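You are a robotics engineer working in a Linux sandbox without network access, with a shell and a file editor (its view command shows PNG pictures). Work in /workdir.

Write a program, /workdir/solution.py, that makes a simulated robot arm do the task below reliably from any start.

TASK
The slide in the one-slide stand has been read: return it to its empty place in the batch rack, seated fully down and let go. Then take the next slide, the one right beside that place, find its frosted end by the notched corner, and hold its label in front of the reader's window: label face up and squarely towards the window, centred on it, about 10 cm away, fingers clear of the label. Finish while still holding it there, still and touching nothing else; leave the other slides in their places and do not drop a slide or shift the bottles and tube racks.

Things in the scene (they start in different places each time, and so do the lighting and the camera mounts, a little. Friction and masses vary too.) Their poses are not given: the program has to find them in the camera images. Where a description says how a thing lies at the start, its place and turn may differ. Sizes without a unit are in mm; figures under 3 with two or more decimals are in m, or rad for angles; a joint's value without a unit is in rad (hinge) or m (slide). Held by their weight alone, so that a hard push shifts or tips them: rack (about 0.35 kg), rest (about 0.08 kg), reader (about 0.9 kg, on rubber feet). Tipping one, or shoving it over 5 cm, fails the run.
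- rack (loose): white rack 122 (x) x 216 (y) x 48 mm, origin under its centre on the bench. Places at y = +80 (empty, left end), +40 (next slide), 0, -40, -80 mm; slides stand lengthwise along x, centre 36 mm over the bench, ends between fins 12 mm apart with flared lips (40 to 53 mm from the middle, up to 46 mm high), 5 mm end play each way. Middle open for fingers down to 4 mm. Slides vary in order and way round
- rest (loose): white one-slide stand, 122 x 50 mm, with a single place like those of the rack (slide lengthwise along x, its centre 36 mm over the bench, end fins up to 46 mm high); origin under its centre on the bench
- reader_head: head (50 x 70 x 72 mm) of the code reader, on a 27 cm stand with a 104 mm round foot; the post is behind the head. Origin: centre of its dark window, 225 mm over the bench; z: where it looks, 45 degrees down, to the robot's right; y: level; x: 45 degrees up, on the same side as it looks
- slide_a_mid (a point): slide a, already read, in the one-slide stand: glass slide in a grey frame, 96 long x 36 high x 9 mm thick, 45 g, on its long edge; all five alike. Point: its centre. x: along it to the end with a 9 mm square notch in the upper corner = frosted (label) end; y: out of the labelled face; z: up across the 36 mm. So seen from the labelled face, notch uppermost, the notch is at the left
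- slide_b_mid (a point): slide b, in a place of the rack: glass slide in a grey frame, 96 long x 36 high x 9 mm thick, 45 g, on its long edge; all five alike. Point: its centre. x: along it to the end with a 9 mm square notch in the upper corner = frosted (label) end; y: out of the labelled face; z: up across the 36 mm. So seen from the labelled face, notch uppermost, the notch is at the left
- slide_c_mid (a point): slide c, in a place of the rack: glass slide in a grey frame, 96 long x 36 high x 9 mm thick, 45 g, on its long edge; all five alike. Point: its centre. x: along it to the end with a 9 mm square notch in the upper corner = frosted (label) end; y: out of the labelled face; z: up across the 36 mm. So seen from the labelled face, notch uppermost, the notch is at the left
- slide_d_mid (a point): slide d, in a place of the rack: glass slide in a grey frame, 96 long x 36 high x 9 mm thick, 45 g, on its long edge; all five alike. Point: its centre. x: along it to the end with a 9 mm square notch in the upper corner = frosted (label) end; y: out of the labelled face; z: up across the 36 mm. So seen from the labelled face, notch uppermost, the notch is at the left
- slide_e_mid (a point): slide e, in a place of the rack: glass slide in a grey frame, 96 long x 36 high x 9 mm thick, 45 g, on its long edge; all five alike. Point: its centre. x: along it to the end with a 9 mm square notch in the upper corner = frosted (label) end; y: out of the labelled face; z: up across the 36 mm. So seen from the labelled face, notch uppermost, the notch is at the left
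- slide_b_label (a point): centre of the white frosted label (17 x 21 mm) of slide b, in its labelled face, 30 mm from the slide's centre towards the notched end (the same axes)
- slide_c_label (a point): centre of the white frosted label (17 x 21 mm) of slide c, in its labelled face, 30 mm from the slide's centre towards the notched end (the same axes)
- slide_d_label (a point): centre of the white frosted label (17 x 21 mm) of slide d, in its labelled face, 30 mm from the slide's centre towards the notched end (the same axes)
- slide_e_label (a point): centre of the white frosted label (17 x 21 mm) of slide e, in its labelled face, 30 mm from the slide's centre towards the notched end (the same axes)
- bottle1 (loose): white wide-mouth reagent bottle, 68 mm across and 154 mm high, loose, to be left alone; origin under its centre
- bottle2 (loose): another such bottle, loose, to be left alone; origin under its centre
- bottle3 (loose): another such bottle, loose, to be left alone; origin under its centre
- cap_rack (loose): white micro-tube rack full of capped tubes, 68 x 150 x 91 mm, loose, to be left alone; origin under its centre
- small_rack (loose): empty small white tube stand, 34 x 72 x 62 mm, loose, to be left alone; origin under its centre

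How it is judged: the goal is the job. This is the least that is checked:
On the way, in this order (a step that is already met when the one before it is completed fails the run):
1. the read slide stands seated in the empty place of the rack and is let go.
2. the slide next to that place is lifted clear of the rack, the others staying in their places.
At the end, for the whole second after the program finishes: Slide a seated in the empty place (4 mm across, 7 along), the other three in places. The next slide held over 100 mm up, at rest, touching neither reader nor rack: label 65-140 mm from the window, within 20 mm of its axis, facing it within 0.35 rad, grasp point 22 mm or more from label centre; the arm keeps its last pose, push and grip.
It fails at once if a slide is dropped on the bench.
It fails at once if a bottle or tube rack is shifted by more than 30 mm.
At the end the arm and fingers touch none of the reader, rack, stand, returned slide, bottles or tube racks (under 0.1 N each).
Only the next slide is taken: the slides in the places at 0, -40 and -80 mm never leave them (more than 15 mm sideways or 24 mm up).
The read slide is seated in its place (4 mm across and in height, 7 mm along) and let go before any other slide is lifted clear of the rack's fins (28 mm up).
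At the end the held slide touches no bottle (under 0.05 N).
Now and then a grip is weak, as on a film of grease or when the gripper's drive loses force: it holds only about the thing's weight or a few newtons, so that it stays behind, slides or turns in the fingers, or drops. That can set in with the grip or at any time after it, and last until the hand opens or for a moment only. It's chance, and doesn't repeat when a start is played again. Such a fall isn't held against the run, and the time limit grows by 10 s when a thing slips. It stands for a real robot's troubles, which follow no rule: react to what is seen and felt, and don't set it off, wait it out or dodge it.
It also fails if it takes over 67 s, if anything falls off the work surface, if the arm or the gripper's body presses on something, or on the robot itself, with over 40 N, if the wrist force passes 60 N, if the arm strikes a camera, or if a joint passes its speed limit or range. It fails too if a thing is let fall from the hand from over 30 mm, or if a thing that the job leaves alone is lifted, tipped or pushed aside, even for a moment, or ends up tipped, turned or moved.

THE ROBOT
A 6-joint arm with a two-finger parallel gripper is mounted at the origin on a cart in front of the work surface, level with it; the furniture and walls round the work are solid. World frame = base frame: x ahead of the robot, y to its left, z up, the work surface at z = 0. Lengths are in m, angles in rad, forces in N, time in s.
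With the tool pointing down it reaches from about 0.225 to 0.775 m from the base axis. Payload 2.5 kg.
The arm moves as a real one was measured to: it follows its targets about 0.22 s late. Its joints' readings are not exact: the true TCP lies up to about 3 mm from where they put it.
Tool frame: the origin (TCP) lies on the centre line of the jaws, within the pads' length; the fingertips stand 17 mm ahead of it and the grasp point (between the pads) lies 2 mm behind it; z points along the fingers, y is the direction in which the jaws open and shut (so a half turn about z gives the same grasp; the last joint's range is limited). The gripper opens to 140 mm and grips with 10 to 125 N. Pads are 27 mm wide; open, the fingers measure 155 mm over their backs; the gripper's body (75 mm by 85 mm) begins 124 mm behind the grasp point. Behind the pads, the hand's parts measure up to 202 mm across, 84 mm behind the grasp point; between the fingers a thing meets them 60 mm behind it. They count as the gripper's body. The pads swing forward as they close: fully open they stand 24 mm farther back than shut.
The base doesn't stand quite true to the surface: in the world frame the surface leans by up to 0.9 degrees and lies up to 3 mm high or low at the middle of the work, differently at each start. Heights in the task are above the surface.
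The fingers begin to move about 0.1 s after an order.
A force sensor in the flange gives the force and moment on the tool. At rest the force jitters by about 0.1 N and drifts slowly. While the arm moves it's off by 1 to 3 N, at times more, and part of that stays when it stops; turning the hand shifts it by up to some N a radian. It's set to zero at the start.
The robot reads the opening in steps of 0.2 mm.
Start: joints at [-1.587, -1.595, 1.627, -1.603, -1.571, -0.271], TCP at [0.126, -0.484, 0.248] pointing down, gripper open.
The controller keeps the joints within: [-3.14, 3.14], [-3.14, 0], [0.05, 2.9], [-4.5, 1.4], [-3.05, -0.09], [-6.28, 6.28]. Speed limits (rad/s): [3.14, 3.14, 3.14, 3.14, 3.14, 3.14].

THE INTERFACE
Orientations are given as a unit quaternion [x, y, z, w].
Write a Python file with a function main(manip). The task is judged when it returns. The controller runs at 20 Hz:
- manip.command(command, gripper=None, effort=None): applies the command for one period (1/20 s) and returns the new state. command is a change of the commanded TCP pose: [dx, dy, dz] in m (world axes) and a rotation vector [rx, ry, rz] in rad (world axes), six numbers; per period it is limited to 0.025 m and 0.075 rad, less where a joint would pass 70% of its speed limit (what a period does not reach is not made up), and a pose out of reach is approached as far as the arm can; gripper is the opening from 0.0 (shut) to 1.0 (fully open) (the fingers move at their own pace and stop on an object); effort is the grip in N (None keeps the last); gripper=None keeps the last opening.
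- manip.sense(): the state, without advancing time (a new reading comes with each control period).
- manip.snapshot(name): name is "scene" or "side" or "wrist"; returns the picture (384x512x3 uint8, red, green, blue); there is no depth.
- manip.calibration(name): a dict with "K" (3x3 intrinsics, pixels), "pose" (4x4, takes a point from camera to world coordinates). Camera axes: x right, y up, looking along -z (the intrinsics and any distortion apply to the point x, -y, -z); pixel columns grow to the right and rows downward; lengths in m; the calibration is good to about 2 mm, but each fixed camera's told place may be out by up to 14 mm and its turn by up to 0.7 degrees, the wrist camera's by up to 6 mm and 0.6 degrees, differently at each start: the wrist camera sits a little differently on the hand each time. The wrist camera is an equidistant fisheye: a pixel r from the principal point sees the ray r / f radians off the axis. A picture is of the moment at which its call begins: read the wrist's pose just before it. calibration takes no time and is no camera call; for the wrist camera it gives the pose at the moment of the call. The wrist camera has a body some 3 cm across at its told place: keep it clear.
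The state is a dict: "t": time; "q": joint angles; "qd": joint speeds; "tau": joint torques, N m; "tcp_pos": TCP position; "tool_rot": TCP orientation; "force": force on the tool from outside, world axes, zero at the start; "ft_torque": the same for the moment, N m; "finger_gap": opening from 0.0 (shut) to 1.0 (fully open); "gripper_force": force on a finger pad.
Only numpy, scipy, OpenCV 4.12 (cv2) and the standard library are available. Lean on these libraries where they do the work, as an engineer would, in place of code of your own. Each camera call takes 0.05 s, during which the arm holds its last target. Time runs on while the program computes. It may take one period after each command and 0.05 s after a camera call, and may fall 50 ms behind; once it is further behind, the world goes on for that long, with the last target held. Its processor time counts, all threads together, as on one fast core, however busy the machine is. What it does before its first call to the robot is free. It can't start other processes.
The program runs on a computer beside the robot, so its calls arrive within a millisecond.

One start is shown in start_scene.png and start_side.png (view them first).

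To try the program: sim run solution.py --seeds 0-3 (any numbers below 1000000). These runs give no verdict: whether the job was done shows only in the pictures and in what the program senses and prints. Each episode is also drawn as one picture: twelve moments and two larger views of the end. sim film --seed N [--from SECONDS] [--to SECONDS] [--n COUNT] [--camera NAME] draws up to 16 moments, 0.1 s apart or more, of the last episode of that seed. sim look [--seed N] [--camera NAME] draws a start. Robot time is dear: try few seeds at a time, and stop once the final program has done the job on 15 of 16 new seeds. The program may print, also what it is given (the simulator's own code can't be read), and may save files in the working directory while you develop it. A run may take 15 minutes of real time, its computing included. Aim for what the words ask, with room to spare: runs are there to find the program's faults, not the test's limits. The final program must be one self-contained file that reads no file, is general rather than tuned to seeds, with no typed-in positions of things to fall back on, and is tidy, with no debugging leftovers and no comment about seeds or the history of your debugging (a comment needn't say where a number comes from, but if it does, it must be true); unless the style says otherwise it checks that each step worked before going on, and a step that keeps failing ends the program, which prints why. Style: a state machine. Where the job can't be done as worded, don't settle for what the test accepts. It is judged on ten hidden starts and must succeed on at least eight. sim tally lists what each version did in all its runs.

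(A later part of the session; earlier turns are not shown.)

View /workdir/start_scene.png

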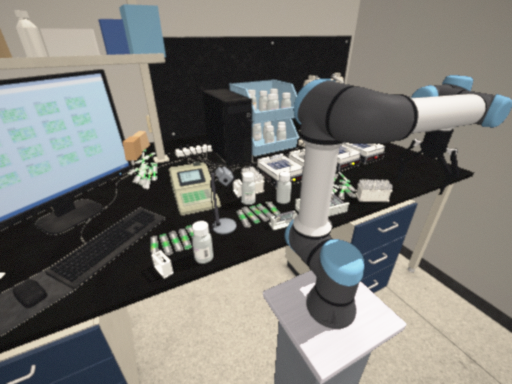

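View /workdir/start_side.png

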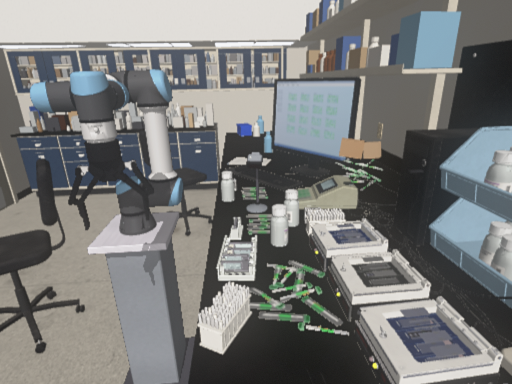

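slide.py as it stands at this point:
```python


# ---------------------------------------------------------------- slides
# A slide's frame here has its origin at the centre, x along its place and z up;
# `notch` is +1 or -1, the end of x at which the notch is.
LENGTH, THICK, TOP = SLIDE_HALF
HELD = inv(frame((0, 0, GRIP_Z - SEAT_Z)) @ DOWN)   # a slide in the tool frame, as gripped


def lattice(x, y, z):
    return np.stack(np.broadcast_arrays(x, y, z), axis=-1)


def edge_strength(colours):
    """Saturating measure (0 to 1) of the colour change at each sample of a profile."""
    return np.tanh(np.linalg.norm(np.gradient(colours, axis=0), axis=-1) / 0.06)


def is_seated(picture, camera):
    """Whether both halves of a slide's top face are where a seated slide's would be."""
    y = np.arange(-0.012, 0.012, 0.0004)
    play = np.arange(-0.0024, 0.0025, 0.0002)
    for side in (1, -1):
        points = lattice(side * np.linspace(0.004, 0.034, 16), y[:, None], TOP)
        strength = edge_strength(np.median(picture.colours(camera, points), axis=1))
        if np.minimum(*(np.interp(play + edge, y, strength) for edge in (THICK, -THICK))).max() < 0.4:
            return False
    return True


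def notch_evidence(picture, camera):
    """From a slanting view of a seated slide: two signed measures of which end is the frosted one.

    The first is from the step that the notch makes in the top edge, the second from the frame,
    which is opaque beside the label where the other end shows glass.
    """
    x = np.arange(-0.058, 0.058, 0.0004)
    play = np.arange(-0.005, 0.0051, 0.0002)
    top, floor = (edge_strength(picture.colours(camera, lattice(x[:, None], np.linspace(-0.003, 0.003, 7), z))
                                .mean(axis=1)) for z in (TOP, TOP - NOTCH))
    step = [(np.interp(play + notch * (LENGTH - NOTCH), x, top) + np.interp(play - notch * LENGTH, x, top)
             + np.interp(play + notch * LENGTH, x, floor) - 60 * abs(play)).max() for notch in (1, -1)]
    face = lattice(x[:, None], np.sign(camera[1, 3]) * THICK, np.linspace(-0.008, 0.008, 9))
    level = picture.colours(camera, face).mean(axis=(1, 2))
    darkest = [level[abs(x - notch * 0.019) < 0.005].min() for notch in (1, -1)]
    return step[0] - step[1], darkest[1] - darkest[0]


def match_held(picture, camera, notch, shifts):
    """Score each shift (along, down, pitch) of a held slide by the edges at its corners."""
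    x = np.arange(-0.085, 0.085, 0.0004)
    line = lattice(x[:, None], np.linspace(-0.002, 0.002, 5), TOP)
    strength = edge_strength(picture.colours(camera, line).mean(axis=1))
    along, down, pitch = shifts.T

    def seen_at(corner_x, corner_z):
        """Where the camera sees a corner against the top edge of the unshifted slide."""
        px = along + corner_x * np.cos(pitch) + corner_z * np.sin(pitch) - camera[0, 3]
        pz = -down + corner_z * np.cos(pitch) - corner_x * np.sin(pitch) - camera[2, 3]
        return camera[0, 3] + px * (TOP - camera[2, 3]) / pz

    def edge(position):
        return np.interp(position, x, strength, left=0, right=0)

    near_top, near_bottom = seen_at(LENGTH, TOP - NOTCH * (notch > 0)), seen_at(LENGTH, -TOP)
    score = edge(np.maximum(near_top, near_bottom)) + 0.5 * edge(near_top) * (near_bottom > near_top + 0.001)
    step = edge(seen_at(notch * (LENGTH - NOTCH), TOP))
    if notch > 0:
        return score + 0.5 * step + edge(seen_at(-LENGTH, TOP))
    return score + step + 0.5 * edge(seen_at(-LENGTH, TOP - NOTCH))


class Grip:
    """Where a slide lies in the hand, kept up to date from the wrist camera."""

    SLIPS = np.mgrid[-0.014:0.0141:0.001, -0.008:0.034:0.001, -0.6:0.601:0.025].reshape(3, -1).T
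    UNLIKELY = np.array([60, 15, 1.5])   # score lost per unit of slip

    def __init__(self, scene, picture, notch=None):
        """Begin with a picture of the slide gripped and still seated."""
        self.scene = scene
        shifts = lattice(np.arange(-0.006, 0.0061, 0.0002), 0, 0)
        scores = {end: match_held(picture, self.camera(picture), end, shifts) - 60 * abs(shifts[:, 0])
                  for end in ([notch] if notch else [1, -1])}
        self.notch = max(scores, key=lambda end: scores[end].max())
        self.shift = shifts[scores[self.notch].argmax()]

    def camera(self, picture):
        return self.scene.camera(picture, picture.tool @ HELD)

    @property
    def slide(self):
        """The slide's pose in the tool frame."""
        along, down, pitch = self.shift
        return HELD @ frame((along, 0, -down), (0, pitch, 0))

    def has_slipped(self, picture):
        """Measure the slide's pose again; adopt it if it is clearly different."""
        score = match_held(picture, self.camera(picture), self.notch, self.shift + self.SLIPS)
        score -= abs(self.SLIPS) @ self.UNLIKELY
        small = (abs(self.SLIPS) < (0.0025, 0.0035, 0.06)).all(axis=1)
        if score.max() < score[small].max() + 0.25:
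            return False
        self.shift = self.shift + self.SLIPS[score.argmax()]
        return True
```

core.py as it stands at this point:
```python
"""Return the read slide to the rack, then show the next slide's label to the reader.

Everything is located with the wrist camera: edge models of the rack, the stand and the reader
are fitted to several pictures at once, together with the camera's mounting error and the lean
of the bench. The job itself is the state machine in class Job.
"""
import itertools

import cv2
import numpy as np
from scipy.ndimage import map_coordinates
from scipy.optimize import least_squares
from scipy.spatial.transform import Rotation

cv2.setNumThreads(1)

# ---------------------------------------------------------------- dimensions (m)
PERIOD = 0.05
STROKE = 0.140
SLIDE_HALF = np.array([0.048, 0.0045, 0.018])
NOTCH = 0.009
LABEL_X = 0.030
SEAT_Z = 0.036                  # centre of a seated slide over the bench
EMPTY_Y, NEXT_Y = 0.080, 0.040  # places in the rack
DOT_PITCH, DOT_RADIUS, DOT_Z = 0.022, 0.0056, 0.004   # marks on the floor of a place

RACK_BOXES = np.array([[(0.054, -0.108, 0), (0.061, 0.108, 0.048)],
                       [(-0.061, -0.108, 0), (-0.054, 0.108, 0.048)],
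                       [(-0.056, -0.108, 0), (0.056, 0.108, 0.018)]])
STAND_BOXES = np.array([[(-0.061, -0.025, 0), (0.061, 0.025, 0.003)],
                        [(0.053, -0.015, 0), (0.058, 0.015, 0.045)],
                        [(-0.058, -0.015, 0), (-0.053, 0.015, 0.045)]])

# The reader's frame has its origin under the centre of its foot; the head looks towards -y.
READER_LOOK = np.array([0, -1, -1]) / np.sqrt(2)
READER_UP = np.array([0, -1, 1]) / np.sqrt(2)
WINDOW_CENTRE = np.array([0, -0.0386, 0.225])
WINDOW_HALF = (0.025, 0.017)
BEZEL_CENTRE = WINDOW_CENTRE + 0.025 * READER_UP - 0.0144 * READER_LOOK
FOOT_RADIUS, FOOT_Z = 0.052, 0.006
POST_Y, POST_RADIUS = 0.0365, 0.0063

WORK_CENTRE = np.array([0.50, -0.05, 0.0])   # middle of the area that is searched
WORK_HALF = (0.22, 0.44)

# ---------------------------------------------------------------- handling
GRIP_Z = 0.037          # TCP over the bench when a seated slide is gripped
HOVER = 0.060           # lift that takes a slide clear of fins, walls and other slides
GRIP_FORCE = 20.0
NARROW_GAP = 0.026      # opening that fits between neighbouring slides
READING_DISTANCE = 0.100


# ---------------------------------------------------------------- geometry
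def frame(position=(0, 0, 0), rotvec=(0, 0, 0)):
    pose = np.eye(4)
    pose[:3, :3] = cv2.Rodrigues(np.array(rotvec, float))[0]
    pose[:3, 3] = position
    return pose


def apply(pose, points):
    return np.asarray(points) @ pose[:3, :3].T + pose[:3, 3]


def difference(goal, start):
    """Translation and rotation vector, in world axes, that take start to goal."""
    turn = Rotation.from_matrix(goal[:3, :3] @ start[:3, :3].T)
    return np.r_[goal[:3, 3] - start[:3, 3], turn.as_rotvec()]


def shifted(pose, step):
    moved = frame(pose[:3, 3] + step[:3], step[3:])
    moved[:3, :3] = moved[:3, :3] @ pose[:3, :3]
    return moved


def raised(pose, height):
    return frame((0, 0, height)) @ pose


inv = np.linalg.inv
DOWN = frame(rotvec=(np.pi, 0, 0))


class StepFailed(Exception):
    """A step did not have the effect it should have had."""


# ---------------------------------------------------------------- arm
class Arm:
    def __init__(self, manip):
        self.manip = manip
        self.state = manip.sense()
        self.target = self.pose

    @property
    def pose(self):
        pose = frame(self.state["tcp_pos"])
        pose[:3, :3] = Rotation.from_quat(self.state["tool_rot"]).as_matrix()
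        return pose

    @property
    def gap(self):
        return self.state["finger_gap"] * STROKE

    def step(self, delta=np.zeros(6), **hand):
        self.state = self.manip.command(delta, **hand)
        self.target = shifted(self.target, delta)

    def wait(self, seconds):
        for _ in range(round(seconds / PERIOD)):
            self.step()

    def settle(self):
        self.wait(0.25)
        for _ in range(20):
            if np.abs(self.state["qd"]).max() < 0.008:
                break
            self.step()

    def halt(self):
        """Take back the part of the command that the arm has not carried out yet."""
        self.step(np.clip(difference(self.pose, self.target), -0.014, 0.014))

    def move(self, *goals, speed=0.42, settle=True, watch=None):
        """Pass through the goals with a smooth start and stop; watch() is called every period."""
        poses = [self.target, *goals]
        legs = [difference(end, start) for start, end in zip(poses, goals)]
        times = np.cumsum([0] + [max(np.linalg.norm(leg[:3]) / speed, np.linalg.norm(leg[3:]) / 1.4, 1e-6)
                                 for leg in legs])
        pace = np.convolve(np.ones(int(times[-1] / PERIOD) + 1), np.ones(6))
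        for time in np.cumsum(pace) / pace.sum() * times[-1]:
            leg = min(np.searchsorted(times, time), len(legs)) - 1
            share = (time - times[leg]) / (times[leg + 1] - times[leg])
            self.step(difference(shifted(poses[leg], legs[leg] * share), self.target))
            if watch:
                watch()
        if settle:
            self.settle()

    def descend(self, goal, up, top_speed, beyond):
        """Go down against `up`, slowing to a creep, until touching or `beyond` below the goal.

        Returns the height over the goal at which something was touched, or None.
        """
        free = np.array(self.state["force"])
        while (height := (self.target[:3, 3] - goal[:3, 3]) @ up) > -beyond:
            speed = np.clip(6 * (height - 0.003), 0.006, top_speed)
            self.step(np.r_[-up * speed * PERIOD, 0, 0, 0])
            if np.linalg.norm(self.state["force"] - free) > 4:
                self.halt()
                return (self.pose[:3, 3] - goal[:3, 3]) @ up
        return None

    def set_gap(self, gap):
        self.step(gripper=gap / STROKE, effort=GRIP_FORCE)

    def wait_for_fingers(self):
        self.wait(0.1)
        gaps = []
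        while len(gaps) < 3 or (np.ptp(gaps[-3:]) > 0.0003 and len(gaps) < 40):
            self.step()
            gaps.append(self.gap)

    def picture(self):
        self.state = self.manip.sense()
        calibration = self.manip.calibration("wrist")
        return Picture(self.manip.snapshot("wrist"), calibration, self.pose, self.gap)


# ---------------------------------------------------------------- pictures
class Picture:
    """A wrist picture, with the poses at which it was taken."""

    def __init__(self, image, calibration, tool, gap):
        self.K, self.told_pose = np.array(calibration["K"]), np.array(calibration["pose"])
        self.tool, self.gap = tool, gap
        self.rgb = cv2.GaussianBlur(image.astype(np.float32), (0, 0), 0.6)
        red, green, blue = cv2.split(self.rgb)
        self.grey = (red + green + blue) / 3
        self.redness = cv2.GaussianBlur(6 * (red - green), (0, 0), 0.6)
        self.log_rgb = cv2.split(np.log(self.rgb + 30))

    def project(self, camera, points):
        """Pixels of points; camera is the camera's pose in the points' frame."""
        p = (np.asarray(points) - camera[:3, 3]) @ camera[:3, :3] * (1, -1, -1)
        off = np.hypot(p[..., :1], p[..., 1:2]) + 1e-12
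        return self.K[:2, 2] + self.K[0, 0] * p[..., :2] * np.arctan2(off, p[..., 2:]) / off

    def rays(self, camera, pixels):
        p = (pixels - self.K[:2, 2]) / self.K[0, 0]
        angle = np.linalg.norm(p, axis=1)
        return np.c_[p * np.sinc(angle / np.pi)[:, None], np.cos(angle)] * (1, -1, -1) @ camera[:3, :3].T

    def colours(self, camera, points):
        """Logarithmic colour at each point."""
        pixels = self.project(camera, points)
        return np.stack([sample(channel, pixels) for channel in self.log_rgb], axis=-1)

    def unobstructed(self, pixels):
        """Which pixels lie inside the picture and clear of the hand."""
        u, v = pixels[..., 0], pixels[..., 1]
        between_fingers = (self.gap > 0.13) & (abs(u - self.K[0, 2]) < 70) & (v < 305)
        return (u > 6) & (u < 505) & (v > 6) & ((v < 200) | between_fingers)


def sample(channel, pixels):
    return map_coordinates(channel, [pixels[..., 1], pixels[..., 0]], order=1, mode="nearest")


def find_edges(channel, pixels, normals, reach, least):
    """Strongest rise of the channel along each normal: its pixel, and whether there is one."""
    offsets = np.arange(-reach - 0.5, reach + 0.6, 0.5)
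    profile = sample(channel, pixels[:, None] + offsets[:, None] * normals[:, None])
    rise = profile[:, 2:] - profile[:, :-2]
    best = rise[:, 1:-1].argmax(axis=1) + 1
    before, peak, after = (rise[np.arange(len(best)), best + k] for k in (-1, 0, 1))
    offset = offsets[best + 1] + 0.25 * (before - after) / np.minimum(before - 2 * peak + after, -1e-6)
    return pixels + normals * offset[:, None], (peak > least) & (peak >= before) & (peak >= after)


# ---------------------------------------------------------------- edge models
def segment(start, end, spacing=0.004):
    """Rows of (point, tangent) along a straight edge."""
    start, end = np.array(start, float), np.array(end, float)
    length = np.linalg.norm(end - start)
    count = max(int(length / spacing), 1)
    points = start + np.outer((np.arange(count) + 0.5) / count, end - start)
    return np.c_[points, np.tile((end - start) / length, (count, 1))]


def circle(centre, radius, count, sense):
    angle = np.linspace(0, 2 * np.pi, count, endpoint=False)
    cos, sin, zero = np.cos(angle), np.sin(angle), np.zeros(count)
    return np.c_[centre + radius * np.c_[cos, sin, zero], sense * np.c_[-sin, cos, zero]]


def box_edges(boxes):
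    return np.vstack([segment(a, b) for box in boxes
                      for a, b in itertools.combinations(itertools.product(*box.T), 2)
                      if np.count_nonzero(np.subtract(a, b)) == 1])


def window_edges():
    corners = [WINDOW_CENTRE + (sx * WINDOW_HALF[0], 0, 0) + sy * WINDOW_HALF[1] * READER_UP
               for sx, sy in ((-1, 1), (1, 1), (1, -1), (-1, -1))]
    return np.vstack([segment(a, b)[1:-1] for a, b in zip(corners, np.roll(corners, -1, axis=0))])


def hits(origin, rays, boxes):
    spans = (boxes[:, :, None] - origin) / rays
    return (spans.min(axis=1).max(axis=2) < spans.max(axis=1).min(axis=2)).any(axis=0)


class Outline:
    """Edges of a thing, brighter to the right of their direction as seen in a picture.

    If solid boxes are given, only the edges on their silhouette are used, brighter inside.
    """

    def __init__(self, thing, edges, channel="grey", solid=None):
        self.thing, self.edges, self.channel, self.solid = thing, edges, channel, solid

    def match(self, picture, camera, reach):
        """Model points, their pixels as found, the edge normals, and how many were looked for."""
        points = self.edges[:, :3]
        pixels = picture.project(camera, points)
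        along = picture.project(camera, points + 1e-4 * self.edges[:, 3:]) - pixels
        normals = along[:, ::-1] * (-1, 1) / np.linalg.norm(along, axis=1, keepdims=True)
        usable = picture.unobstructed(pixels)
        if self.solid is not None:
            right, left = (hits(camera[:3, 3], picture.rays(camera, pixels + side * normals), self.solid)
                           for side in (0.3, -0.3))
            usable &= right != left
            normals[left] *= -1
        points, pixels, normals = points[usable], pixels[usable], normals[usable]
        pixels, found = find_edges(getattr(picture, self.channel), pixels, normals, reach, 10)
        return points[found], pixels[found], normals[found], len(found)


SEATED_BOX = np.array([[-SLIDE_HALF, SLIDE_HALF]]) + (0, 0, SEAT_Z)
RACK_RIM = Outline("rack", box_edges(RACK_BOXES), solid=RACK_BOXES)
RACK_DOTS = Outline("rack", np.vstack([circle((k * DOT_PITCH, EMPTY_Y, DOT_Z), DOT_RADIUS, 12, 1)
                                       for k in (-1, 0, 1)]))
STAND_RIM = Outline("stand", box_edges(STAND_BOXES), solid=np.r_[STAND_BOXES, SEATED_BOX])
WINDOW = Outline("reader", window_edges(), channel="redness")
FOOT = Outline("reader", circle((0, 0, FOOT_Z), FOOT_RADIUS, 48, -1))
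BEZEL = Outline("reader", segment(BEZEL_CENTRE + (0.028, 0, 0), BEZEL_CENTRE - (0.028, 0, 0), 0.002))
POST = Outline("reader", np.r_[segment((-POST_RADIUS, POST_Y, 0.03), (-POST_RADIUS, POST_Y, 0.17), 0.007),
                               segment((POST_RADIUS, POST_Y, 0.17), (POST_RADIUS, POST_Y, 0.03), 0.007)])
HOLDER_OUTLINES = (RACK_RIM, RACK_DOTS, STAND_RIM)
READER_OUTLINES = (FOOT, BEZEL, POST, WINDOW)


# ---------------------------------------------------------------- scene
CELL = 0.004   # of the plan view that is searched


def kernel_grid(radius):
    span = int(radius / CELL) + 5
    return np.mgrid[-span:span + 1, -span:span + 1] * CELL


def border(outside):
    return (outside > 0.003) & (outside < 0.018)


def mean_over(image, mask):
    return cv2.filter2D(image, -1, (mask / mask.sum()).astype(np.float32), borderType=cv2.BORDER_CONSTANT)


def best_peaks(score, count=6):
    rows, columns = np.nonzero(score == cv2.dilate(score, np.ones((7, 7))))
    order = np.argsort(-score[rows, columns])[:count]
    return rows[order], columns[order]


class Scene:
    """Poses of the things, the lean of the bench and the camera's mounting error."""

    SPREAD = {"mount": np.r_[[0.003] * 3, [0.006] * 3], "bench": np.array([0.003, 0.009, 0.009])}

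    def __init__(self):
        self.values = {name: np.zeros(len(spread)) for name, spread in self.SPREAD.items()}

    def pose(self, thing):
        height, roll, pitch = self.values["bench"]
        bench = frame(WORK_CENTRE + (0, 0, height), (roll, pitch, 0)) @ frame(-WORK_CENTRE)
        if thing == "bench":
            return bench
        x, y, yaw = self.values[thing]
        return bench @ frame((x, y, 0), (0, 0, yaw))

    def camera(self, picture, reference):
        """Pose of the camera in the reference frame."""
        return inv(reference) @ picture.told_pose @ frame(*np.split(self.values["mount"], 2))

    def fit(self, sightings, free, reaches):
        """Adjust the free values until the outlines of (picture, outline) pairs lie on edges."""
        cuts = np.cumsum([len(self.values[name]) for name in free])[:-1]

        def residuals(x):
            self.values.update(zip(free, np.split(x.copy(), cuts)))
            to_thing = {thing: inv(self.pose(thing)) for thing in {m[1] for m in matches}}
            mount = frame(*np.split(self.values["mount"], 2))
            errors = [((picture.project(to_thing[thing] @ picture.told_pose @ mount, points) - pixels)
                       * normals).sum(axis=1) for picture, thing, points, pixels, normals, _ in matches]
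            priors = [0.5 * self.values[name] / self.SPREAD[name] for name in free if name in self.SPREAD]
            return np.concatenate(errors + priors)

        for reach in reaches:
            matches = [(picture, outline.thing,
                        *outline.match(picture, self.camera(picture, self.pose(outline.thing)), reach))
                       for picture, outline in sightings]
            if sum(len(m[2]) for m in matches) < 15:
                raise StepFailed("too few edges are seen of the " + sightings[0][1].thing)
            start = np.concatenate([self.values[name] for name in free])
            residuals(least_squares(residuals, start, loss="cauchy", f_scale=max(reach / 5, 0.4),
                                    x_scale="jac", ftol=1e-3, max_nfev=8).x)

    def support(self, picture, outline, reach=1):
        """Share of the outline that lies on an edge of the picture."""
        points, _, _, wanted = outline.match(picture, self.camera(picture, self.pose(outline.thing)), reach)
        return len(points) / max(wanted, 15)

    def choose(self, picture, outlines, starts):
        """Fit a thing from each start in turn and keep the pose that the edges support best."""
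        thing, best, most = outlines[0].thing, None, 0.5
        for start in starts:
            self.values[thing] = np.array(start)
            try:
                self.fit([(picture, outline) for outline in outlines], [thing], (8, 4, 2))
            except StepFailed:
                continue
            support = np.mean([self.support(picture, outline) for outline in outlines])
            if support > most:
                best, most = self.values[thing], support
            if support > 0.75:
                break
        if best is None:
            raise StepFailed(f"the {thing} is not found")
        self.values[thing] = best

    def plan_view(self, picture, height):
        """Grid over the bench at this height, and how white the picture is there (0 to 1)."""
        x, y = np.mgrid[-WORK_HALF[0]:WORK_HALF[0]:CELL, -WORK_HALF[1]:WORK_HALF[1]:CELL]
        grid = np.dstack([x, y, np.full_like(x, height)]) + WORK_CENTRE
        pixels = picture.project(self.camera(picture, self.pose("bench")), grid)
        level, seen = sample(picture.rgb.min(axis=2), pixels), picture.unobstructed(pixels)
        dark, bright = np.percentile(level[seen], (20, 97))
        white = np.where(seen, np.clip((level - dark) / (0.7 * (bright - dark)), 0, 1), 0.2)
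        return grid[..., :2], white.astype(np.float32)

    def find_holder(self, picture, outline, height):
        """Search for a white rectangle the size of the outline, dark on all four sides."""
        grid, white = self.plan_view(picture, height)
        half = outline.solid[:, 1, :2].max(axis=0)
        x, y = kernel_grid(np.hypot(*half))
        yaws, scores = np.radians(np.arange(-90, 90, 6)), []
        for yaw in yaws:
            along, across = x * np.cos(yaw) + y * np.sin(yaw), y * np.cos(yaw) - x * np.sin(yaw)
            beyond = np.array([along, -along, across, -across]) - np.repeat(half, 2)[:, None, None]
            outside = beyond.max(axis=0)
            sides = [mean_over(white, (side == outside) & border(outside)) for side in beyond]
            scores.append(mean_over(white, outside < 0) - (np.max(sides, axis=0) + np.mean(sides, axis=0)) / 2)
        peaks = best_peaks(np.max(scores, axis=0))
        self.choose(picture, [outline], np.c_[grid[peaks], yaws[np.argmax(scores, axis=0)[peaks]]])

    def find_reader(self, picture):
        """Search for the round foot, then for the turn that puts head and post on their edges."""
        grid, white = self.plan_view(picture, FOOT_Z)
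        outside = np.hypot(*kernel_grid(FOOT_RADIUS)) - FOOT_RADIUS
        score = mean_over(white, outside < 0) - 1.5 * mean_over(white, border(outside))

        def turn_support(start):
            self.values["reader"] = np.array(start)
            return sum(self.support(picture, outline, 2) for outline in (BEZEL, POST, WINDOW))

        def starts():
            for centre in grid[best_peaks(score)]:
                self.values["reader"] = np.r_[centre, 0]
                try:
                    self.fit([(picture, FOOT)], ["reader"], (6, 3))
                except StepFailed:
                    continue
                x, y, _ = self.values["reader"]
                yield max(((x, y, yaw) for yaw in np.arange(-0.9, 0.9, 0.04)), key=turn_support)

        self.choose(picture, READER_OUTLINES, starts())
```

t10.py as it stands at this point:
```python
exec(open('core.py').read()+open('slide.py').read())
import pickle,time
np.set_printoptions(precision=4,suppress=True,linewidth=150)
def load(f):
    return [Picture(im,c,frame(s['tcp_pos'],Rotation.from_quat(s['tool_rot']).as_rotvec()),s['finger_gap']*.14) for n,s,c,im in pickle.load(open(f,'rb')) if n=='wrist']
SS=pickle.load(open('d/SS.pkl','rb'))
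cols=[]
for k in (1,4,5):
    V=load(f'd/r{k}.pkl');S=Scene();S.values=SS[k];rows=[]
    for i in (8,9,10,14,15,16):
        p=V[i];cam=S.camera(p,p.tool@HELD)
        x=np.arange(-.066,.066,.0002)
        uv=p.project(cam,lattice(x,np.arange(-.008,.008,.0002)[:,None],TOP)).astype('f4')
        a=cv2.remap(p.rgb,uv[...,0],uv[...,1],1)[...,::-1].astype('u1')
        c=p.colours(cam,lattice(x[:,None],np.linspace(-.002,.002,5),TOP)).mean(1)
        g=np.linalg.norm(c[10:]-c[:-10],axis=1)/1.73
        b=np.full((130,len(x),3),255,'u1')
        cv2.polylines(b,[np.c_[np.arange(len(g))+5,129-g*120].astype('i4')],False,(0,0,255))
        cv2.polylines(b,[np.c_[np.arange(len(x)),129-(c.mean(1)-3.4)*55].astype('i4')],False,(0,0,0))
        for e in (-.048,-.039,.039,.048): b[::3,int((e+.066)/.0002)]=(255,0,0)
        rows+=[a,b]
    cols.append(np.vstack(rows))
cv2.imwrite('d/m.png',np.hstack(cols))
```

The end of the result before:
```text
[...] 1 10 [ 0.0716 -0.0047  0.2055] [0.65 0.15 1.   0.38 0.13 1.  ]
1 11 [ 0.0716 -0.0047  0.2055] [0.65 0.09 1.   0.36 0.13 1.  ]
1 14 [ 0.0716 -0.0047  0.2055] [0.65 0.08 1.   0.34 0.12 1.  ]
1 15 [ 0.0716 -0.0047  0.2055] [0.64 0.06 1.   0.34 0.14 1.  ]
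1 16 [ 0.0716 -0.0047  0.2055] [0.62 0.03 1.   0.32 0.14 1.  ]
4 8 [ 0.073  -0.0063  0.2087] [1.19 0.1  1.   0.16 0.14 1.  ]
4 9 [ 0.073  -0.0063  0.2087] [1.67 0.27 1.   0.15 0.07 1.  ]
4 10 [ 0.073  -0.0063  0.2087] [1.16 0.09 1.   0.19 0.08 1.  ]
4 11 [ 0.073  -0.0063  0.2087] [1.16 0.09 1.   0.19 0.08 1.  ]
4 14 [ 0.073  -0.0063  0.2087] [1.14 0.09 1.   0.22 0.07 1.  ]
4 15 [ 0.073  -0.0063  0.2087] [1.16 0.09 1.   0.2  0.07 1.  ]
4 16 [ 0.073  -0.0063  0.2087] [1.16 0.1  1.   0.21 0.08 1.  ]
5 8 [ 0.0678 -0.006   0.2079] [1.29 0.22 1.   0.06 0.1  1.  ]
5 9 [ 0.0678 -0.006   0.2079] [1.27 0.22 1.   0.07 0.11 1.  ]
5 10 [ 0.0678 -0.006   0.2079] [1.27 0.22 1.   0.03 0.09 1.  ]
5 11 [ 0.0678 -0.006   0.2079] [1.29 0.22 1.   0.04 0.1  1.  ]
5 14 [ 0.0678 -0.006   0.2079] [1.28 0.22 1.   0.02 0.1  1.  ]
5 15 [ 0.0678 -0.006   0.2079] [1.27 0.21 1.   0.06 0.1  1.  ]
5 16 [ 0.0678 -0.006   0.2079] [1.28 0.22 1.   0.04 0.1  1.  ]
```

```bash
cd /workdir; python3 - <<'E'
s=open('slide.py').read()
def between(a,b,new):
    global s
    i=s.index(a);j=s.index(b,i) if b else len(s)
    s=s[:i]+new+s[j:]
between("def edge_strength","def notch_evidence",'''def edge_strength(colours):
    """Saturating measure (0 to 1) of the colour change at each sample of a profile."""
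    return np.tanh(np.linalg.norm(np.gradient(colours, axis=0), axis=-1) / 0.06)


def seat_contrast(picture, camera):
    """Seen from above: how clearly both long edges of a seated slide stand out along the place."""
    x, play = np.linspace(-0.036, 0.036, 25), np.arange(-0.002, 0.0021, 0.0005)[:, None]
    contrast = [np.linalg.norm(picture.colours(camera, lattice(x, play + side * (THICK + 0.0015), TOP))
                               - picture.colours(camera, lattice(x, play + side * (THICK - 0.0015), TOP)), axis=-1)
                for side in (1, -1)]
    return np.percentile(contrast, 30, axis=2).min(axis=0).max()


''')
between("def match_held",None,'''class Grip:
    """Where a slide lies in the hand, kept up to date from the wrist camera.

    The camera sits to one side of the jaws' middle plane, so the slide's top edge on the other
    side shows against the black pad, and moves sideways in the picture as the slide sinks.
    """

    STATIONS = np.linspace(-0.026, 0.006, 24)   # along the edge

    def __init__(self, scene, picture):
        """Begin with a picture of the slide gripped and still seated."""
        self.camera = scene.camera(picture, picture.tool @ HELD)
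        self.first_edge = self.edge(picture)
        self.along, self.sunk, self.pitch = self.end_shift(picture), 0.0, 0.0

    @property
    def slide(self):
        """The slide's pose in the tool frame."""
        return HELD @ frame((self.along, 0, -self.sunk), (0, self.pitch, 0))

    def end_shift(self, picture):
        """Shift along the slide, from the dark band that its near end face makes."""
        shifts = np.arange(-0.006, 0.0061, 0.0002)[:, None]

        def rise(z):
            points = lattice(LENGTH + shifts, np.linspace(-0.002, 0.002, 5), z)
            return np.tanh(np.gradient(picture.colours(self.camera, points).mean(axis=(1, 2))) / 0.03)

        score = rise(-TOP) - 0.7 * rise(TOP - NOTCH / 2) - 100 * abs(shifts[:, 0])
        return shifts[score.argmax(), 0]

    def edge(self, picture):
        """Sideways distance from the camera at which each station of the edge appears; NaN if unseen."""
        side = -np.sign(self.camera[1, 3])
        pixels, inward = (picture.project(self.camera, lattice(self.STATIONS, side * y, TOP))
                          for y in (THICK, THICK - 0.001))
        scale = np.linalg.norm(inward - pixels, axis=1)
        normals = (inward - pixels) / scale[:, None]
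        found, seen = find_edges(picture.grey, pixels, normals, 4, 6)
        inset = 0.001 * ((found - pixels) * normals).sum(axis=1) / scale
        return np.where(seen, abs(self.camera[1, 3]) + THICK - inset, np.nan)

    def has_slipped(self, picture):
        """Measure the slide's pose again; adopt it if it is clearly different."""
        ratio = self.first_edge / self.edge(picture)
        seen = np.isfinite(ratio)
        if seen.sum() < 8:
            return False
        x = (self.camera[0, 3] + (self.STATIONS - self.camera[0, 3]) * ratio)[seen]
        sunk = ((self.camera[2, 3] - TOP) * (ratio - 1))[seen]
        slope = theilslopes(sunk, x).slope
        slope *= abs(slope) > 0.1
        middle, pitch = np.median(sunk - slope * x), np.arctan(slope)
        if abs(middle - self.sunk) < 0.004 and abs(pitch - self.pitch) < 0.12:
            return False
        self.sunk, self.pitch = middle, pitch
        return True
''')
open('slide.py','w').write(s)
E
sed -i 's/^from scipy.spatial.transform import Rotation/&\nfrom scipy.stats import theilslopes/' core.py
cat > job.py <<'E'


# ---------------------------------------------------------------- the job
class SlideLost(StepFailed):
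    """The slide is no longer between the fingers."""


class Job:
    """State machine: each state does one step, checks it and returns the next state."""

    MOST_FAILURES = 4   # of one state

    def __init__(self, manip):
        self.arm, self.scene = Arm(manip), Scene()
        self.failures = collections.Counter()
        self.sightings = []     # (picture, outline) pairs that the scene is fitted to
        self.slanting = []      # pictures of the next slide from the side
        self.notch = None       # end of the rack's x at which the next slide is frosted
        self.returned = False   # whether the read slide is back in the rack
        self.grip = None

    def run(self):
        state = self.survey
        while state:
            self.say(state.__name__)
            try:
                state = state()
            except StepFailed as failure:
                self.say(f"{state.__name__} failed: {failure}")
                self.failures[state.__name__] += 1
                if self.failures[state.__name__] >= self.MOST_FAILURES:
                    self.say("giving up: this step keeps failing")
                    return
                if isinstance(failure, SlideLost):
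                    state = self.look_for_slide
        self.say("done: the label is held in front of the reader")

    def say(self, text):
        print(f"{self.arm.state['t']:5.1f} s  {text}")

    # ---- places and poses
    def place(self, name):
        """Pose of a slide seated in the stand, the empty place or the next place."""
        holder, y = {"stand": ("stand", 0), "empty": ("rack", EMPTY_Y), "next": ("rack", NEXT_Y)}[name]
        return self.scene.pose(holder) @ frame((0, y, SEAT_Z))

    def view_over(self, place, aside=0.0, height=0.055):
        """Tool pose that has the camera over the middle of a place, or to one side of it."""
        return place @ frame((-CAMERA_AHEAD, aside, height)) @ DOWN

    def reading_pose(self):
        """Tool pose that holds the label squarely before the window, the slide's length level."""
        label = self.scene.pose("reader") @ frame(WINDOW_CENTRE + READING_DISTANCE * READER_LOOK, (np.pi / 4, 0, 0))
        turn = frame(rotvec=(0, 0, 0 if self.notch > 0 else np.pi))
        return label @ frame((-LABEL_X, -THICK, 0)) @ turn @ inv(self.grip.slide)

    def halfway(self):
        """Pose between the rack and the reader, above the bottles; it fixes the way a half turn goes."""
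        rack, reading = self.place("next")[:3, 3], self.reading_pose()[:3, 3]
        yaw = (self.scene.values["rack"][2] + self.scene.values["reader"][2]) / 2 + (self.notch < 0) * np.pi / 2
        return frame(np.r_[(rack + reading)[:2] / 2, 0.17], (0, 0, yaw)) @ DOWN

    # ---- actions shared by the states
    def look(self, pose, outlines):
        self.arm.move(pose)
        picture = self.arm.picture()
        self.sightings += [(picture, outline) for outline in outlines]
        return picture

    def check_held(self):
        if self.arm.gap < THICK:
            raise SlideLost("the fingers have shut on nothing")

    def slipped(self):
        """Check by feel and by sight how the slide lies in the hand."""
        picture = self.arm.picture()
        self.check_held()
        if not self.grip.has_slipped(picture):
            return False
        self.say(f"the slide has slipped: {self.grip.sunk * 1000:.0f} mm down, turned {self.grip.pitch:.2f} rad")
        return True

    def release(self):
        """Open the fingers and draw them up out of the holder."""
        self.arm.set_gap(NARROW_GAP)
        self.arm.wait_for_fingers()
        self.arm.move(raised(self.arm.target, HOVER), speed=0.2, settle=False)

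    def take(self, name):
        """Grip the slide in a place and lift it clear; a doubtful grip is given up at once."""
        arm, place = self.arm, self.place(name)
        gripping = place @ inv(HELD)
        arm.set_gap(NARROW_GAP)
        arm.move(raised(gripping, 0.045))
        free = np.array(arm.state["force"])

        def check_clear():
            if np.linalg.norm(arm.state["force"] - free) > 8:
                arm.halt()
                arm.move(raised(gripping, HOVER), speed=0.1)
                raise SlideLost("the fingers met something on the way down")

        arm.move(gripping, speed=0.08, watch=check_clear)
        arm.set_gap(0)
        arm.wait_for_fingers()
        self.check_held()
        if arm.gap > 3 * THICK or arm.state["gripper_force"] < GRIP_FORCE / 2:
            reason = f"poor grip: {arm.gap * 1000:.1f} mm, {arm.state['gripper_force']:.1f} N"
            self.release()
            raise StepFailed(reason)
        self.grip = Grip(self.scene, arm.picture())
        arm.move(place @ frame((0, 0, HOVER)) @ inv(HELD), speed=0.15, settle=False, watch=self.check_held)
        arm.wait(0.15)
        if self.slipped() or arm.state["gripper_force"] < GRIP_FORCE / 2:
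            self.seat(name)
            raise StepFailed("the grip was weak, so the slide was set down again")

    def seat(self, name, via=()):
        """Bring the held slide over a place, lower it until it stands, and let go."""
        arm, place = self.arm, self.place(name)
        hover = place @ frame((0, 0, HOVER - 0.012))
        arm.move(*via, hover @ inv(self.grip.slide), watch=self.check_held)
        if self.slipped():
            arm.move(hover @ inv(self.grip.slide), speed=0.1, watch=self.check_held)
        seated, up = place @ inv(self.grip.slide), place[:3, 2]
        touched = arm.descend(seated, up, 0.08, 0.003)
        if touched is not None and touched > 0.004:
            arm.move(raised(arm.target, 0.002))
            arm.descend(seated, up, 0.012, 0.003)
        self.slipped()
        standing = inv(place) @ arm.pose @ self.grip.slide
        if standing[2, 3] + LENGTH * abs(standing[2, 0]) > 0.022:
            arm.move(hover @ inv(self.grip.slide), speed=0.1, watch=self.check_held)
            raise StepFailed("the slide does not go down between the fins")
        self.release()

    def holds_slide(self, name):
        """Look straight down on a place and tell whether a slide stands in it."""
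        place = self.place(name)
        self.arm.move(self.view_over(place, height=0.065))
        picture = self.arm.picture()
        return seat_contrast(picture, self.scene.camera(picture, place)) > 0.07

    # ---- states
    def survey(self):
        """Find the rack and the stand roughly, from high over the near edge of the work area."""
        tries = self.failures["survey"]
        pose = frame(WORK_CENTRE + (-0.11, -0.11 + 0.05 * tries * (-1) ** tries, 0.22 + 0.03 * tries)) @ DOWN
        self.arm.move(pose)
        picture = self.arm.picture()
        self.scene.find_holder(picture, RACK_RIM, 0.03)
        self.scene.find_holder(picture, STAND_RIM, 0.015)
        self.scene.values["stand"][2] %= np.pi
        self.sightings = [(picture, outline) for outline in HOLDER_OUTLINES]
        return self.measure_holders

    def measure_holders(self):
        """Close pictures from several sides fix both holders and the camera's mounting."""
        rack, lift = self.place("next"), 0.01 * self.failures["measure_holders"]
        self.slanting = [self.look(self.view_over(rack, aside, height + lift), HOLDER_OUTLINES)
                         for aside, height in ((-0.11, 0.09), (0.15, 0.055))]
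        above = self.look(self.view_over(self.place("stand"), height=0.065 + lift), HOLDER_OUTLINES)
        self.scene.fit(self.sightings, ["mount", "bench", "rack", "stand"], (8, 4, 2))
        for picture, outline in ((self.slanting[1], RACK_RIM), (self.slanting[1], RACK_DOTS), (above, STAND_RIM)):
            if self.scene.support(picture, outline) < 0.55:
                raise StepFailed(f"the {outline.thing} does not fit the pictures")
        return self.find_notch

    def find_notch(self):
        place, tries = self.place("next"), self.failures["find_notch"]
        if tries:
            self.slanting.append(self.look(self.view_over(place, 0.15 - 0.025 * tries), ()))
        step, frosting = np.mean([notch_evidence(picture, self.scene.camera(picture, place))
                                  for picture in self.slanting], axis=0)
        if abs(step + 2 * frosting) < 0.4:
            raise StepFailed("it is unclear which end is notched")
        self.notch = np.sign(step + 2 * frosting)
        self.say(f"notch at the {'far' if self.notch > 0 else 'near'} end (step {step:.2f}, frosting {frosting:.2f})")
        return self.find_reader

    def find_reader(self):
        """From over the stand, look up towards the robot's left."""
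        tries = self.failures["find_reader"]
        x, y, _ = self.place("stand")[:3, 3]
        yaw = 1.3 + 0.15 * tries * (-1) ** tries
        self.arm.move(frame((x, y - 0.02, 0.19), (0, 0, yaw)) @ DOWN @ frame(rotvec=(0, 0.95, 0)))
        picture = self.arm.picture()
        self.scene.find_reader(picture)
        self.sightings += [(earlier, FOOT) for earlier, outline in self.sightings if outline is STAND_RIM]
        self.sightings += [(picture, outline) for outline in READER_OUTLINES]
        self.scene.fit(self.sightings, list(self.scene.values), (6, 3, 2))
        return self.take_read_slide

    def take_read_slide(self):
        self.take("stand")
        return self.return_read_slide

    def return_read_slide(self):
        over_rack = self.place("empty") @ frame((0, 0, HOVER)) @ inv(self.grip.slide)
        self.seat("empty", via=[over_rack])
        return self.check_returned

    def check_returned(self):
        if not self.holds_slide("empty"):
            raise SlideLost("the read slide is not seen in its place")
        self.returned = True
        return self.take_next_slide

    def take_next_slide(self):
        self.take("next")
        return self.carry_to_reader

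    def carry_to_reader(self):
        reading = self.reading_pose()
        self.arm.move(self.halfway(), reading @ frame((0, 0, -0.05)), reading, watch=self.check_held)
        return self.check_reading

    def check_reading(self):
        """Confirm the reader's place from close by, and that the slide keeps still in the hand."""
        picture = self.arm.picture()
        self.scene.fit([(picture, outline) for outline in READER_OUTLINES], ["reader"], (6, 3, 2))
        for _ in range(3):
            if self.slipped():
                self.arm.wait(0.4)
                if self.slipped() or self.grip.sunk > 0.026:
                    return self.put_back
            error = difference(self.reading_pose(), self.arm.pose)
            if np.linalg.norm(error[:3]) < 0.004 and np.linalg.norm(error[3:]) < 0.06:
                return None
            self.arm.move(self.reading_pose(), speed=0.1, watch=self.check_held)
        return self.put_back

    def put_back(self):
        """A slide that keeps slipping is stood in its own place again and gripped afresh."""
        over_rack = self.place("next") @ frame((0, 0, HOVER)) @ inv(self.grip.slide)
        self.seat("next", via=[over_rack] if self.failures["put_back"] else [self.halfway(), over_rack])
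        return self.take_next_slide

    def look_for_slide(self):
        """After a slide has left the hand, see whether it stands in a place."""
        self.arm.halt()
        self.release()
        if self.returned:
            options = [("next", self.take_next_slide)]
        else:
            options = [("stand", self.take_read_slide), ("empty", self.check_returned)]
        options.sort(key=lambda option: np.linalg.norm((self.place(option[0]) - self.arm.pose)[:2, 3]))
        for name, state in options:
            if self.holds_slide(name):
                return state
        raise StepFailed("the slide stands in none of the places")


def main(manip):
    Job(manip).run()
E
sed -i 's/^import itertools/import collections\nimport itertools/; s/^READING_DISTANCE = 0.100/&\nCAMERA_AHEAD = 0.067    # of the tool axis, along the x of the tool/' core.py
cat > t12.py <<'E'
exec(open('t10.py').read().split('cols=[]')[0])
for k in (1,2,3,4,5):
    V=load(f'd/r{k}.pkl');S=Scene();S.values=SS[k]
    P=lambda y:S.pose('rack')@frame((0,y,SEAT_Z));st=S.pose('stand')@frame((0,0,SEAT_Z))
    c=lambda i,F:round(float(seat_contrast(V[i],S.camera(V[i],F))),2)
    print(k,'pos',c(2,P(.04)),c(4,st),'neg',c(2,P(.08)),c(2,P(.06)),'notch',[np.round(notch_evidence(V[i],S.camera(V[i],P(.04))),2) for i in (1,3)])
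    if len(V)>6:
        print('pos',c(12,P(.08)),c(12,P(.04)))
        for ii in ((8,9,10,11),(14,15,16)):
            g=Grip(S,V[ii[0]]);print([round(g.end_shift(V[i])*1000,1) for i in ii],[g.has_slipped(V[i]) for i in ii],g.sunk,g.pitch)
E
python3 t12.py; cat > mk.sh <<'E'
cat core.py slide.py job.py > solution.py; cat solution.py rec.py > dev.py
E
sh mk.sh
```

```text
1 pos 0.14 0.67 neg 0.0 0.0 notch [array([0.47, 0.34]), array([0.5 , 0.52])]
pos 0.72 0.08
[np.float64(0.2), np.float64(0.2), np.float64(0.2), np.float64(0.2)] [False, False, False, False] 0.0 0.0
[np.float64(1.4), np.float64(1.2), np.float64(5.2)] [False, True, True] -3.024668106356148e-06 -0.0
2 pos 0.11 0.11 neg 0.0 0.0 notch [array([-0.21, -0.38]), array([-0.63, -0.36])]
3 pos 0.34 0.4 neg 0.0 0.0 notch [array([-0.36, -0.36]), array([-0.55, -0.43])]
4 pos 0.25 0.48 neg 0.01 0.0 notch [array([-0.84, -0.59]), array([-0.7 , -0.45])]
pos 0.62 0.14
[np.float64(-0.0), np.float64(-0.0), np.float64(-0.0), np.float64(-0.0)] [False, False, False, False] 0.0 0.0
[np.float64(-0.0), np.float64(-0.0), np.float64(2.2)] [False, True, True] 2.2704687046711588e-05 -0.30883573242032986
5 pos 0.4 0.3 neg 0.0 0.0 notch [array([0.94, 0.2 ]), array([0.35, 0.41])]
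pos 0.37 0.32
[np.float64(-0.0), np.float64(-0.0), np.float64(0.2), np.float64(0.2)] [False, False, False, False] 0.0 0.0
[np.float64(-0.2), np.float64(-0.2), np.float64(4.2)] [False, False, False] 0.0 0.0
```

```bash
cd /workdir; cat > t13.py <<'E'
exec(open('t10.py').read().split('cols=[]')[0])
np.set_printoptions(precision=0,suppress=True,linewidth=200)
Grip.STATIONS=np.arange(-.03,.0161,.002);print(Grip.STATIONS*1000)
for k in (1,4,5):
    V=load(f'd/r{k}.pkl');S=Scene();S.values=SS[k]
    for ii in ((8,9,10,11),(14,15,16)):
        g=Grip(S,V[ii[0]])
        for i in ii[1:]: print(k,i,(190*(g.first_edge/g.edge(V[i])-1)))
        print('ref',(g.first_edge-g.first_edge.mean())*19000)
E
python3 t13.py
```

```text
[-30. -28. -26. -24. -22. -20. -18. -16. -14. -12. -10.  -8.  -6.  -4.  -2.   0.   2.   4.   6.   8.  10.  12.  14.  16.]
1 9 [nan 25. 17. 15.  0. -0. -0. -0. -0. -0.  1. -0.  1. -0. -0.  0.  0. -4. -0.  4.  6.  0.  0.  0.]
1 10 [nan -1. -0.  0.  1.  5.  1.  0. -0. -5.  0. -0.  1.  0.  0. -0. -0. -4.  0.  1.  1.  0. -0. -1.]
1 11 [nan  4.  2.  1.  1. 10.  2.  1.  0. -1.  0.  0. -0. -0.  1.  0. -1. -4. -0.  0.  1.  1. -0. -1.]
ref [nan nan nan nan nan nan nan nan nan nan nan nan nan nan nan nan nan nan nan nan nan nan nan nan]
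1 15 [nan 25. 16. 13. 14.  4.  0.  0. -0.  8.  6.  1.  1. -1. -1.  0.  0. -1. -0. -1. -1.  1. -0. -0.]
1 16 [nan  4.  2.  0.  0. -1. -1. -2. -2. -1.  0.  2. -0. -0.  0. -0.  0. -0.  0.  0. -0.  0. -1. -2.]
ref [nan nan nan nan nan nan nan nan nan nan nan nan nan nan nan nan nan nan nan nan nan nan nan nan]
4 9 [nan 35. 26. 24. -0. -2. -2. 12. -0. -0.  0.  0. -0.  0.  0.  0.  0. -0. -2. -7. -6. -0.  0.  0.]
4 10 [nan -0. -2. -1. -1. -2. -1. -1.  0.  1.  1.  1.  1.  1.  1.  1.  1.  2. -1. -7. -5.  1. -0. -1.]
4 11 [nan -1. -1. -0. -0. -1. -1. -1. -0.  0.  1.  1.  2.  1.  1.  1.  1.  1. -1. -6. -6.  0. -1. -1.]
ref [nan nan nan nan nan nan nan nan nan nan nan nan nan nan nan nan nan nan nan nan nan nan nan nan]
4 15 [-2. 35. 28. 25. 24. 11. -2. -9. -0. -0. -0. -0.  0.  1. -0. -0. -0. -0. -1. -1. -0.  1. -0. -0.]
4 16 [-3. 33. 26. 23. 23. 10.  9.  1. -1.  0.  0. -0.  0.  0.  0.  0. -0.  0.  0. -1.  0.  1. -1. -1.]
ref [ -2.  38.  28.  24.  22.   8.   7.  -2.  -5.  -6.  -8.  -9.  -8.  -8.  -9.  -9.  -9.  -9.  -9. -10.  -8.  -8.  -5.  -3.]
5 9 [nan 25. 22. -0. -1. -0. -0.  0. -1. -0. -0.  0. -0. -0. -0.  0.  1. -0. -0.  0. -0. -0.  1.  1.]
5 10 [nan  0.  0. -0.  0. -0.  1. -0. -0.  0.  0.  0.  0.  0. -1. -0. -1. -3. -0. -0. -0.  1. -1.  1.]
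5 11 [nan  0.  0.  0.  0. -0.  1.  0.  0.  0. -0.  0. -0. -0. -1.  1.  1. -0. -1.  0. -0.  0. -1.  1.]
ref [nan nan nan nan nan nan nan nan nan nan nan nan nan nan nan nan nan nan nan nan nan nan nan nan]
5 15 [nan 26. 23. 23. 13. -0. -0. -0.  0.  0.  0. -0.  0.  0.  0.  1. -0.  0. -0. -0. -1. -1.  1.  2.]
5 16 [nan  1. -0.  1.  1.  2. 10. -0. -1.  1.  0.  0.  0.  0.  0.  0. -0.  0. -0. -1.  0.  0. -1. -4.]
ref [nan nan nan nan nan nan nan nan nan nan nan nan nan nan nan nan nan nan nan nan nan nan nan nan]
```

```bash
cd /workdir; python3 - <<'E'
s=open('slide.py').read()
s=s.replace("np.linspace(-0.026, 0.006, 24)   # along the edge","np.linspace(-0.005, 0.014, 24)   # along the edge, beside the pad")
s=s.replace("""        slope = theilslopes(sunk, x).slope
        slope *= abs(slope) > 0.1
""","""        slope, _, low, high = theilslopes(sunk, x)
        slope *= low > 0.15 or high < -0.15
""").replace("< 0.12:","< 0.2:")
open('slide.py','w').write(s)
s=open('job.py').read().replace("> 0.07\n","> 0.04\n");open('job.py','w').write(s)
E
python3 t12.py | grep False; sh mk.sh
cat > exp.py <<'E'

def exp(self):
    arm=self.arm;pl=self.place('stand');g=pl@inv(HELD)
    arm.set_gap(.026);arm.move(raised(g,.05))
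    for dz,pt in ((0,0),(.006,0),(.013,0),(.024,0),(.005,.35),(.005,-.35),(.01,.15)):
        t=pl@frame((0,0,dz),(0,pt,0))@inv(HELD)
        arm.move(t,speed=.08);arm.set_gap(0);arm.wait_for_fingers()
        if dz==0: G=Grip(self.scene,arm.picture())
        arm.move(raised(t,.04),speed=.15);G.sunk=G.pitch=0
        print(dz,-pt,G.has_slipped(arm.picture()),G.sunk,G.pitch,arm.gap)
        arm.move(raised(t,.001),speed=.08);arm.set_gap(.026);arm.wait_for_fingers()
Job.take_read_slide=exp
E
cat solution.py exp.py rec.py > dev2.py; sim run dev2.py --seeds 1;  sim run dev.py --seeds 4-7
```

```text
[np.float64(0.2), np.float64(0.2), np.float64(0.2), np.float64(0.2)] [False, False, False, False] 0.0 0.0
[np.float64(1.4), np.float64(1.2), np.float64(5.2)] [False, False, False] 0.0 0.0
[np.float64(-0.0), np.float64(-0.0), np.float64(-0.0), np.float64(-0.0)] [False, False, False, False] 0.0 0.0
[np.float64(-0.0), np.float64(-0.0), np.float64(2.2)] [False, False, False] 0.0 0.0
[np.float64(-0.0), np.float64(-0.0), np.float64(0.2), np.float64(0.2)] [False, False, False, False] 0.0 0.0
[np.float64(-0.2), np.float64(-0.2), np.float64(4.2)] [False, False, False] 0.0 0.0
seed 1: ran (42.2 s, 2.9 s of it while the program computed)
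  peaks (forces smoothed over 0.04 s; joint_speed as a share of its limit): {'wrist_N': 2.75, 'joint_speed': 0.42}
  printed:
      0.0 s  survey
      1.9 s  measure_holders
      9.2 s  find_notch
      9.2 s  notch at the near end (step -0.70, frosting -0.36)
      9.2 s  find_reader
     10.9 s  exp
    0 0 False 0 0 0.008215
    0.006 0 True 0.006099767191094932 -0.0 0.00806
    0.013 0 True 0.011381548554516601 0.0 0.007905
    0.024 0 True 0.028022997181647955 0.0 0.007595000000000001
    0.005 -0.35 True 0.004678031324746141 -0.43593428580504595 0.008215
    0.005 0.35 True 0.0023925807356909488 0.49088445938964315 0.008215
    0.01 -0.15 True 0.009678950027141003 0.0 0.00806
     40.9 s  done: the label is held in front of the reader
    record 6
seed 1 drawn, picture: /workdir/pics/film_10_1.png
1 run
seed 4: ran (30.84 s, 2.94 s of it while the program computed)
  peaks (forces smoothed over 0.04 s; joint_speed as a share of its limit): {'wrist_N': 11.13, 'joint_speed': 0.51}
  printed:
      0.0 s  survey
      1.9 s  measure_holders
      9.4 s  find_notch
      9.4 s  notch at the near end (step -0.77, frosting -0.38)
      9.4 s  find_reader
     11.3 s  take_read_slide
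     15.9 s  return_read_slide
     20.7 s  check_returned
     21.7 s  take_next_slide
     25.3 s  carry_to_reader
     28.5 s  check_reading
     29.5 s  done: the label is held in front of the reader
    record 9
seed 5: ran (27.31 s, 1.41 s of it while the program computed)
  peaks (forces smoothed over 0.04 s; joint_speed as a share of its limit): {'wrist_N': 10.46, 'joint_speed': 0.42}
  printed:
      0.0 s  survey
      1.9 s  measure_holders
      8.0 s  find_notch
      8.0 s  notch at the far end (step 0.98, frosting 0.58)
      8.0 s  find_reader
      9.8 s  take_read_slide
     14.3 s  return_read_slide
     19.3 s  check_returned
     20.3 s  take_next_slide
     23.9 s  carry_to_reader
     25.9 s  check_reading
     26.0 s  done: the label is held in front of the reader
    record 7
seed 6: ran (27.99 s, 1.69 s of it while the program computed)
  peaks (forces smoothed over 0.04 s; joint_speed as a share of its limit): {'wrist_N': 11.66, 'joint_speed': 0.45}
  printed:
      0.0 s  survey
      1.9 s  measure_holders
      8.0 s  find_notch
      8.0 s  notch at the far end (step 1.05, frosting 0.55)
      8.0 s  find_reader
      9.8 s  take_read_slide
     14.3 s  return_read_slide
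     19.0 s  check_returned
     20.0 s  take_next_slide
     23.6 s  carry_to_reader
     25.6 s  check_reading
     26.6 s  done: the label is held in front of the reader
    record 10
seed 7: ran (27.42 s, 1.57 s of it while the program computed)
  peaks (forces smoothed over 0.04 s; joint_speed as a share of its limit): {'wrist_N': 9.59, 'joint_speed': 0.45}
  printed:
      0.0 s  survey
      1.9 s  measure_holders
      8.2 s  find_notch
      8.2 s  notch at the far end (step 0.57, frosting 0.42)
      8.2 s  find_reader
     10.0 s  take_read_slide
     14.5 s  return_read_slide
     19.4 s  check_returned
     20.4 s  take_next_slide
     24.0 s  carry_to_reader
     26.0 s  check_reading
     26.1 s  done: the label is held in front of the reader
    record 8
seed 4 drawn, picture: /workdir/pics/film_14_4.png
seed 5 drawn, picture: /workdir/pics/film_14_5.png
seed 6 drawn, picture: /workdir/pics/film_14_6.png
seed 7 drawn, picture: /workdir/pics/film_14_7.png
4 run
```

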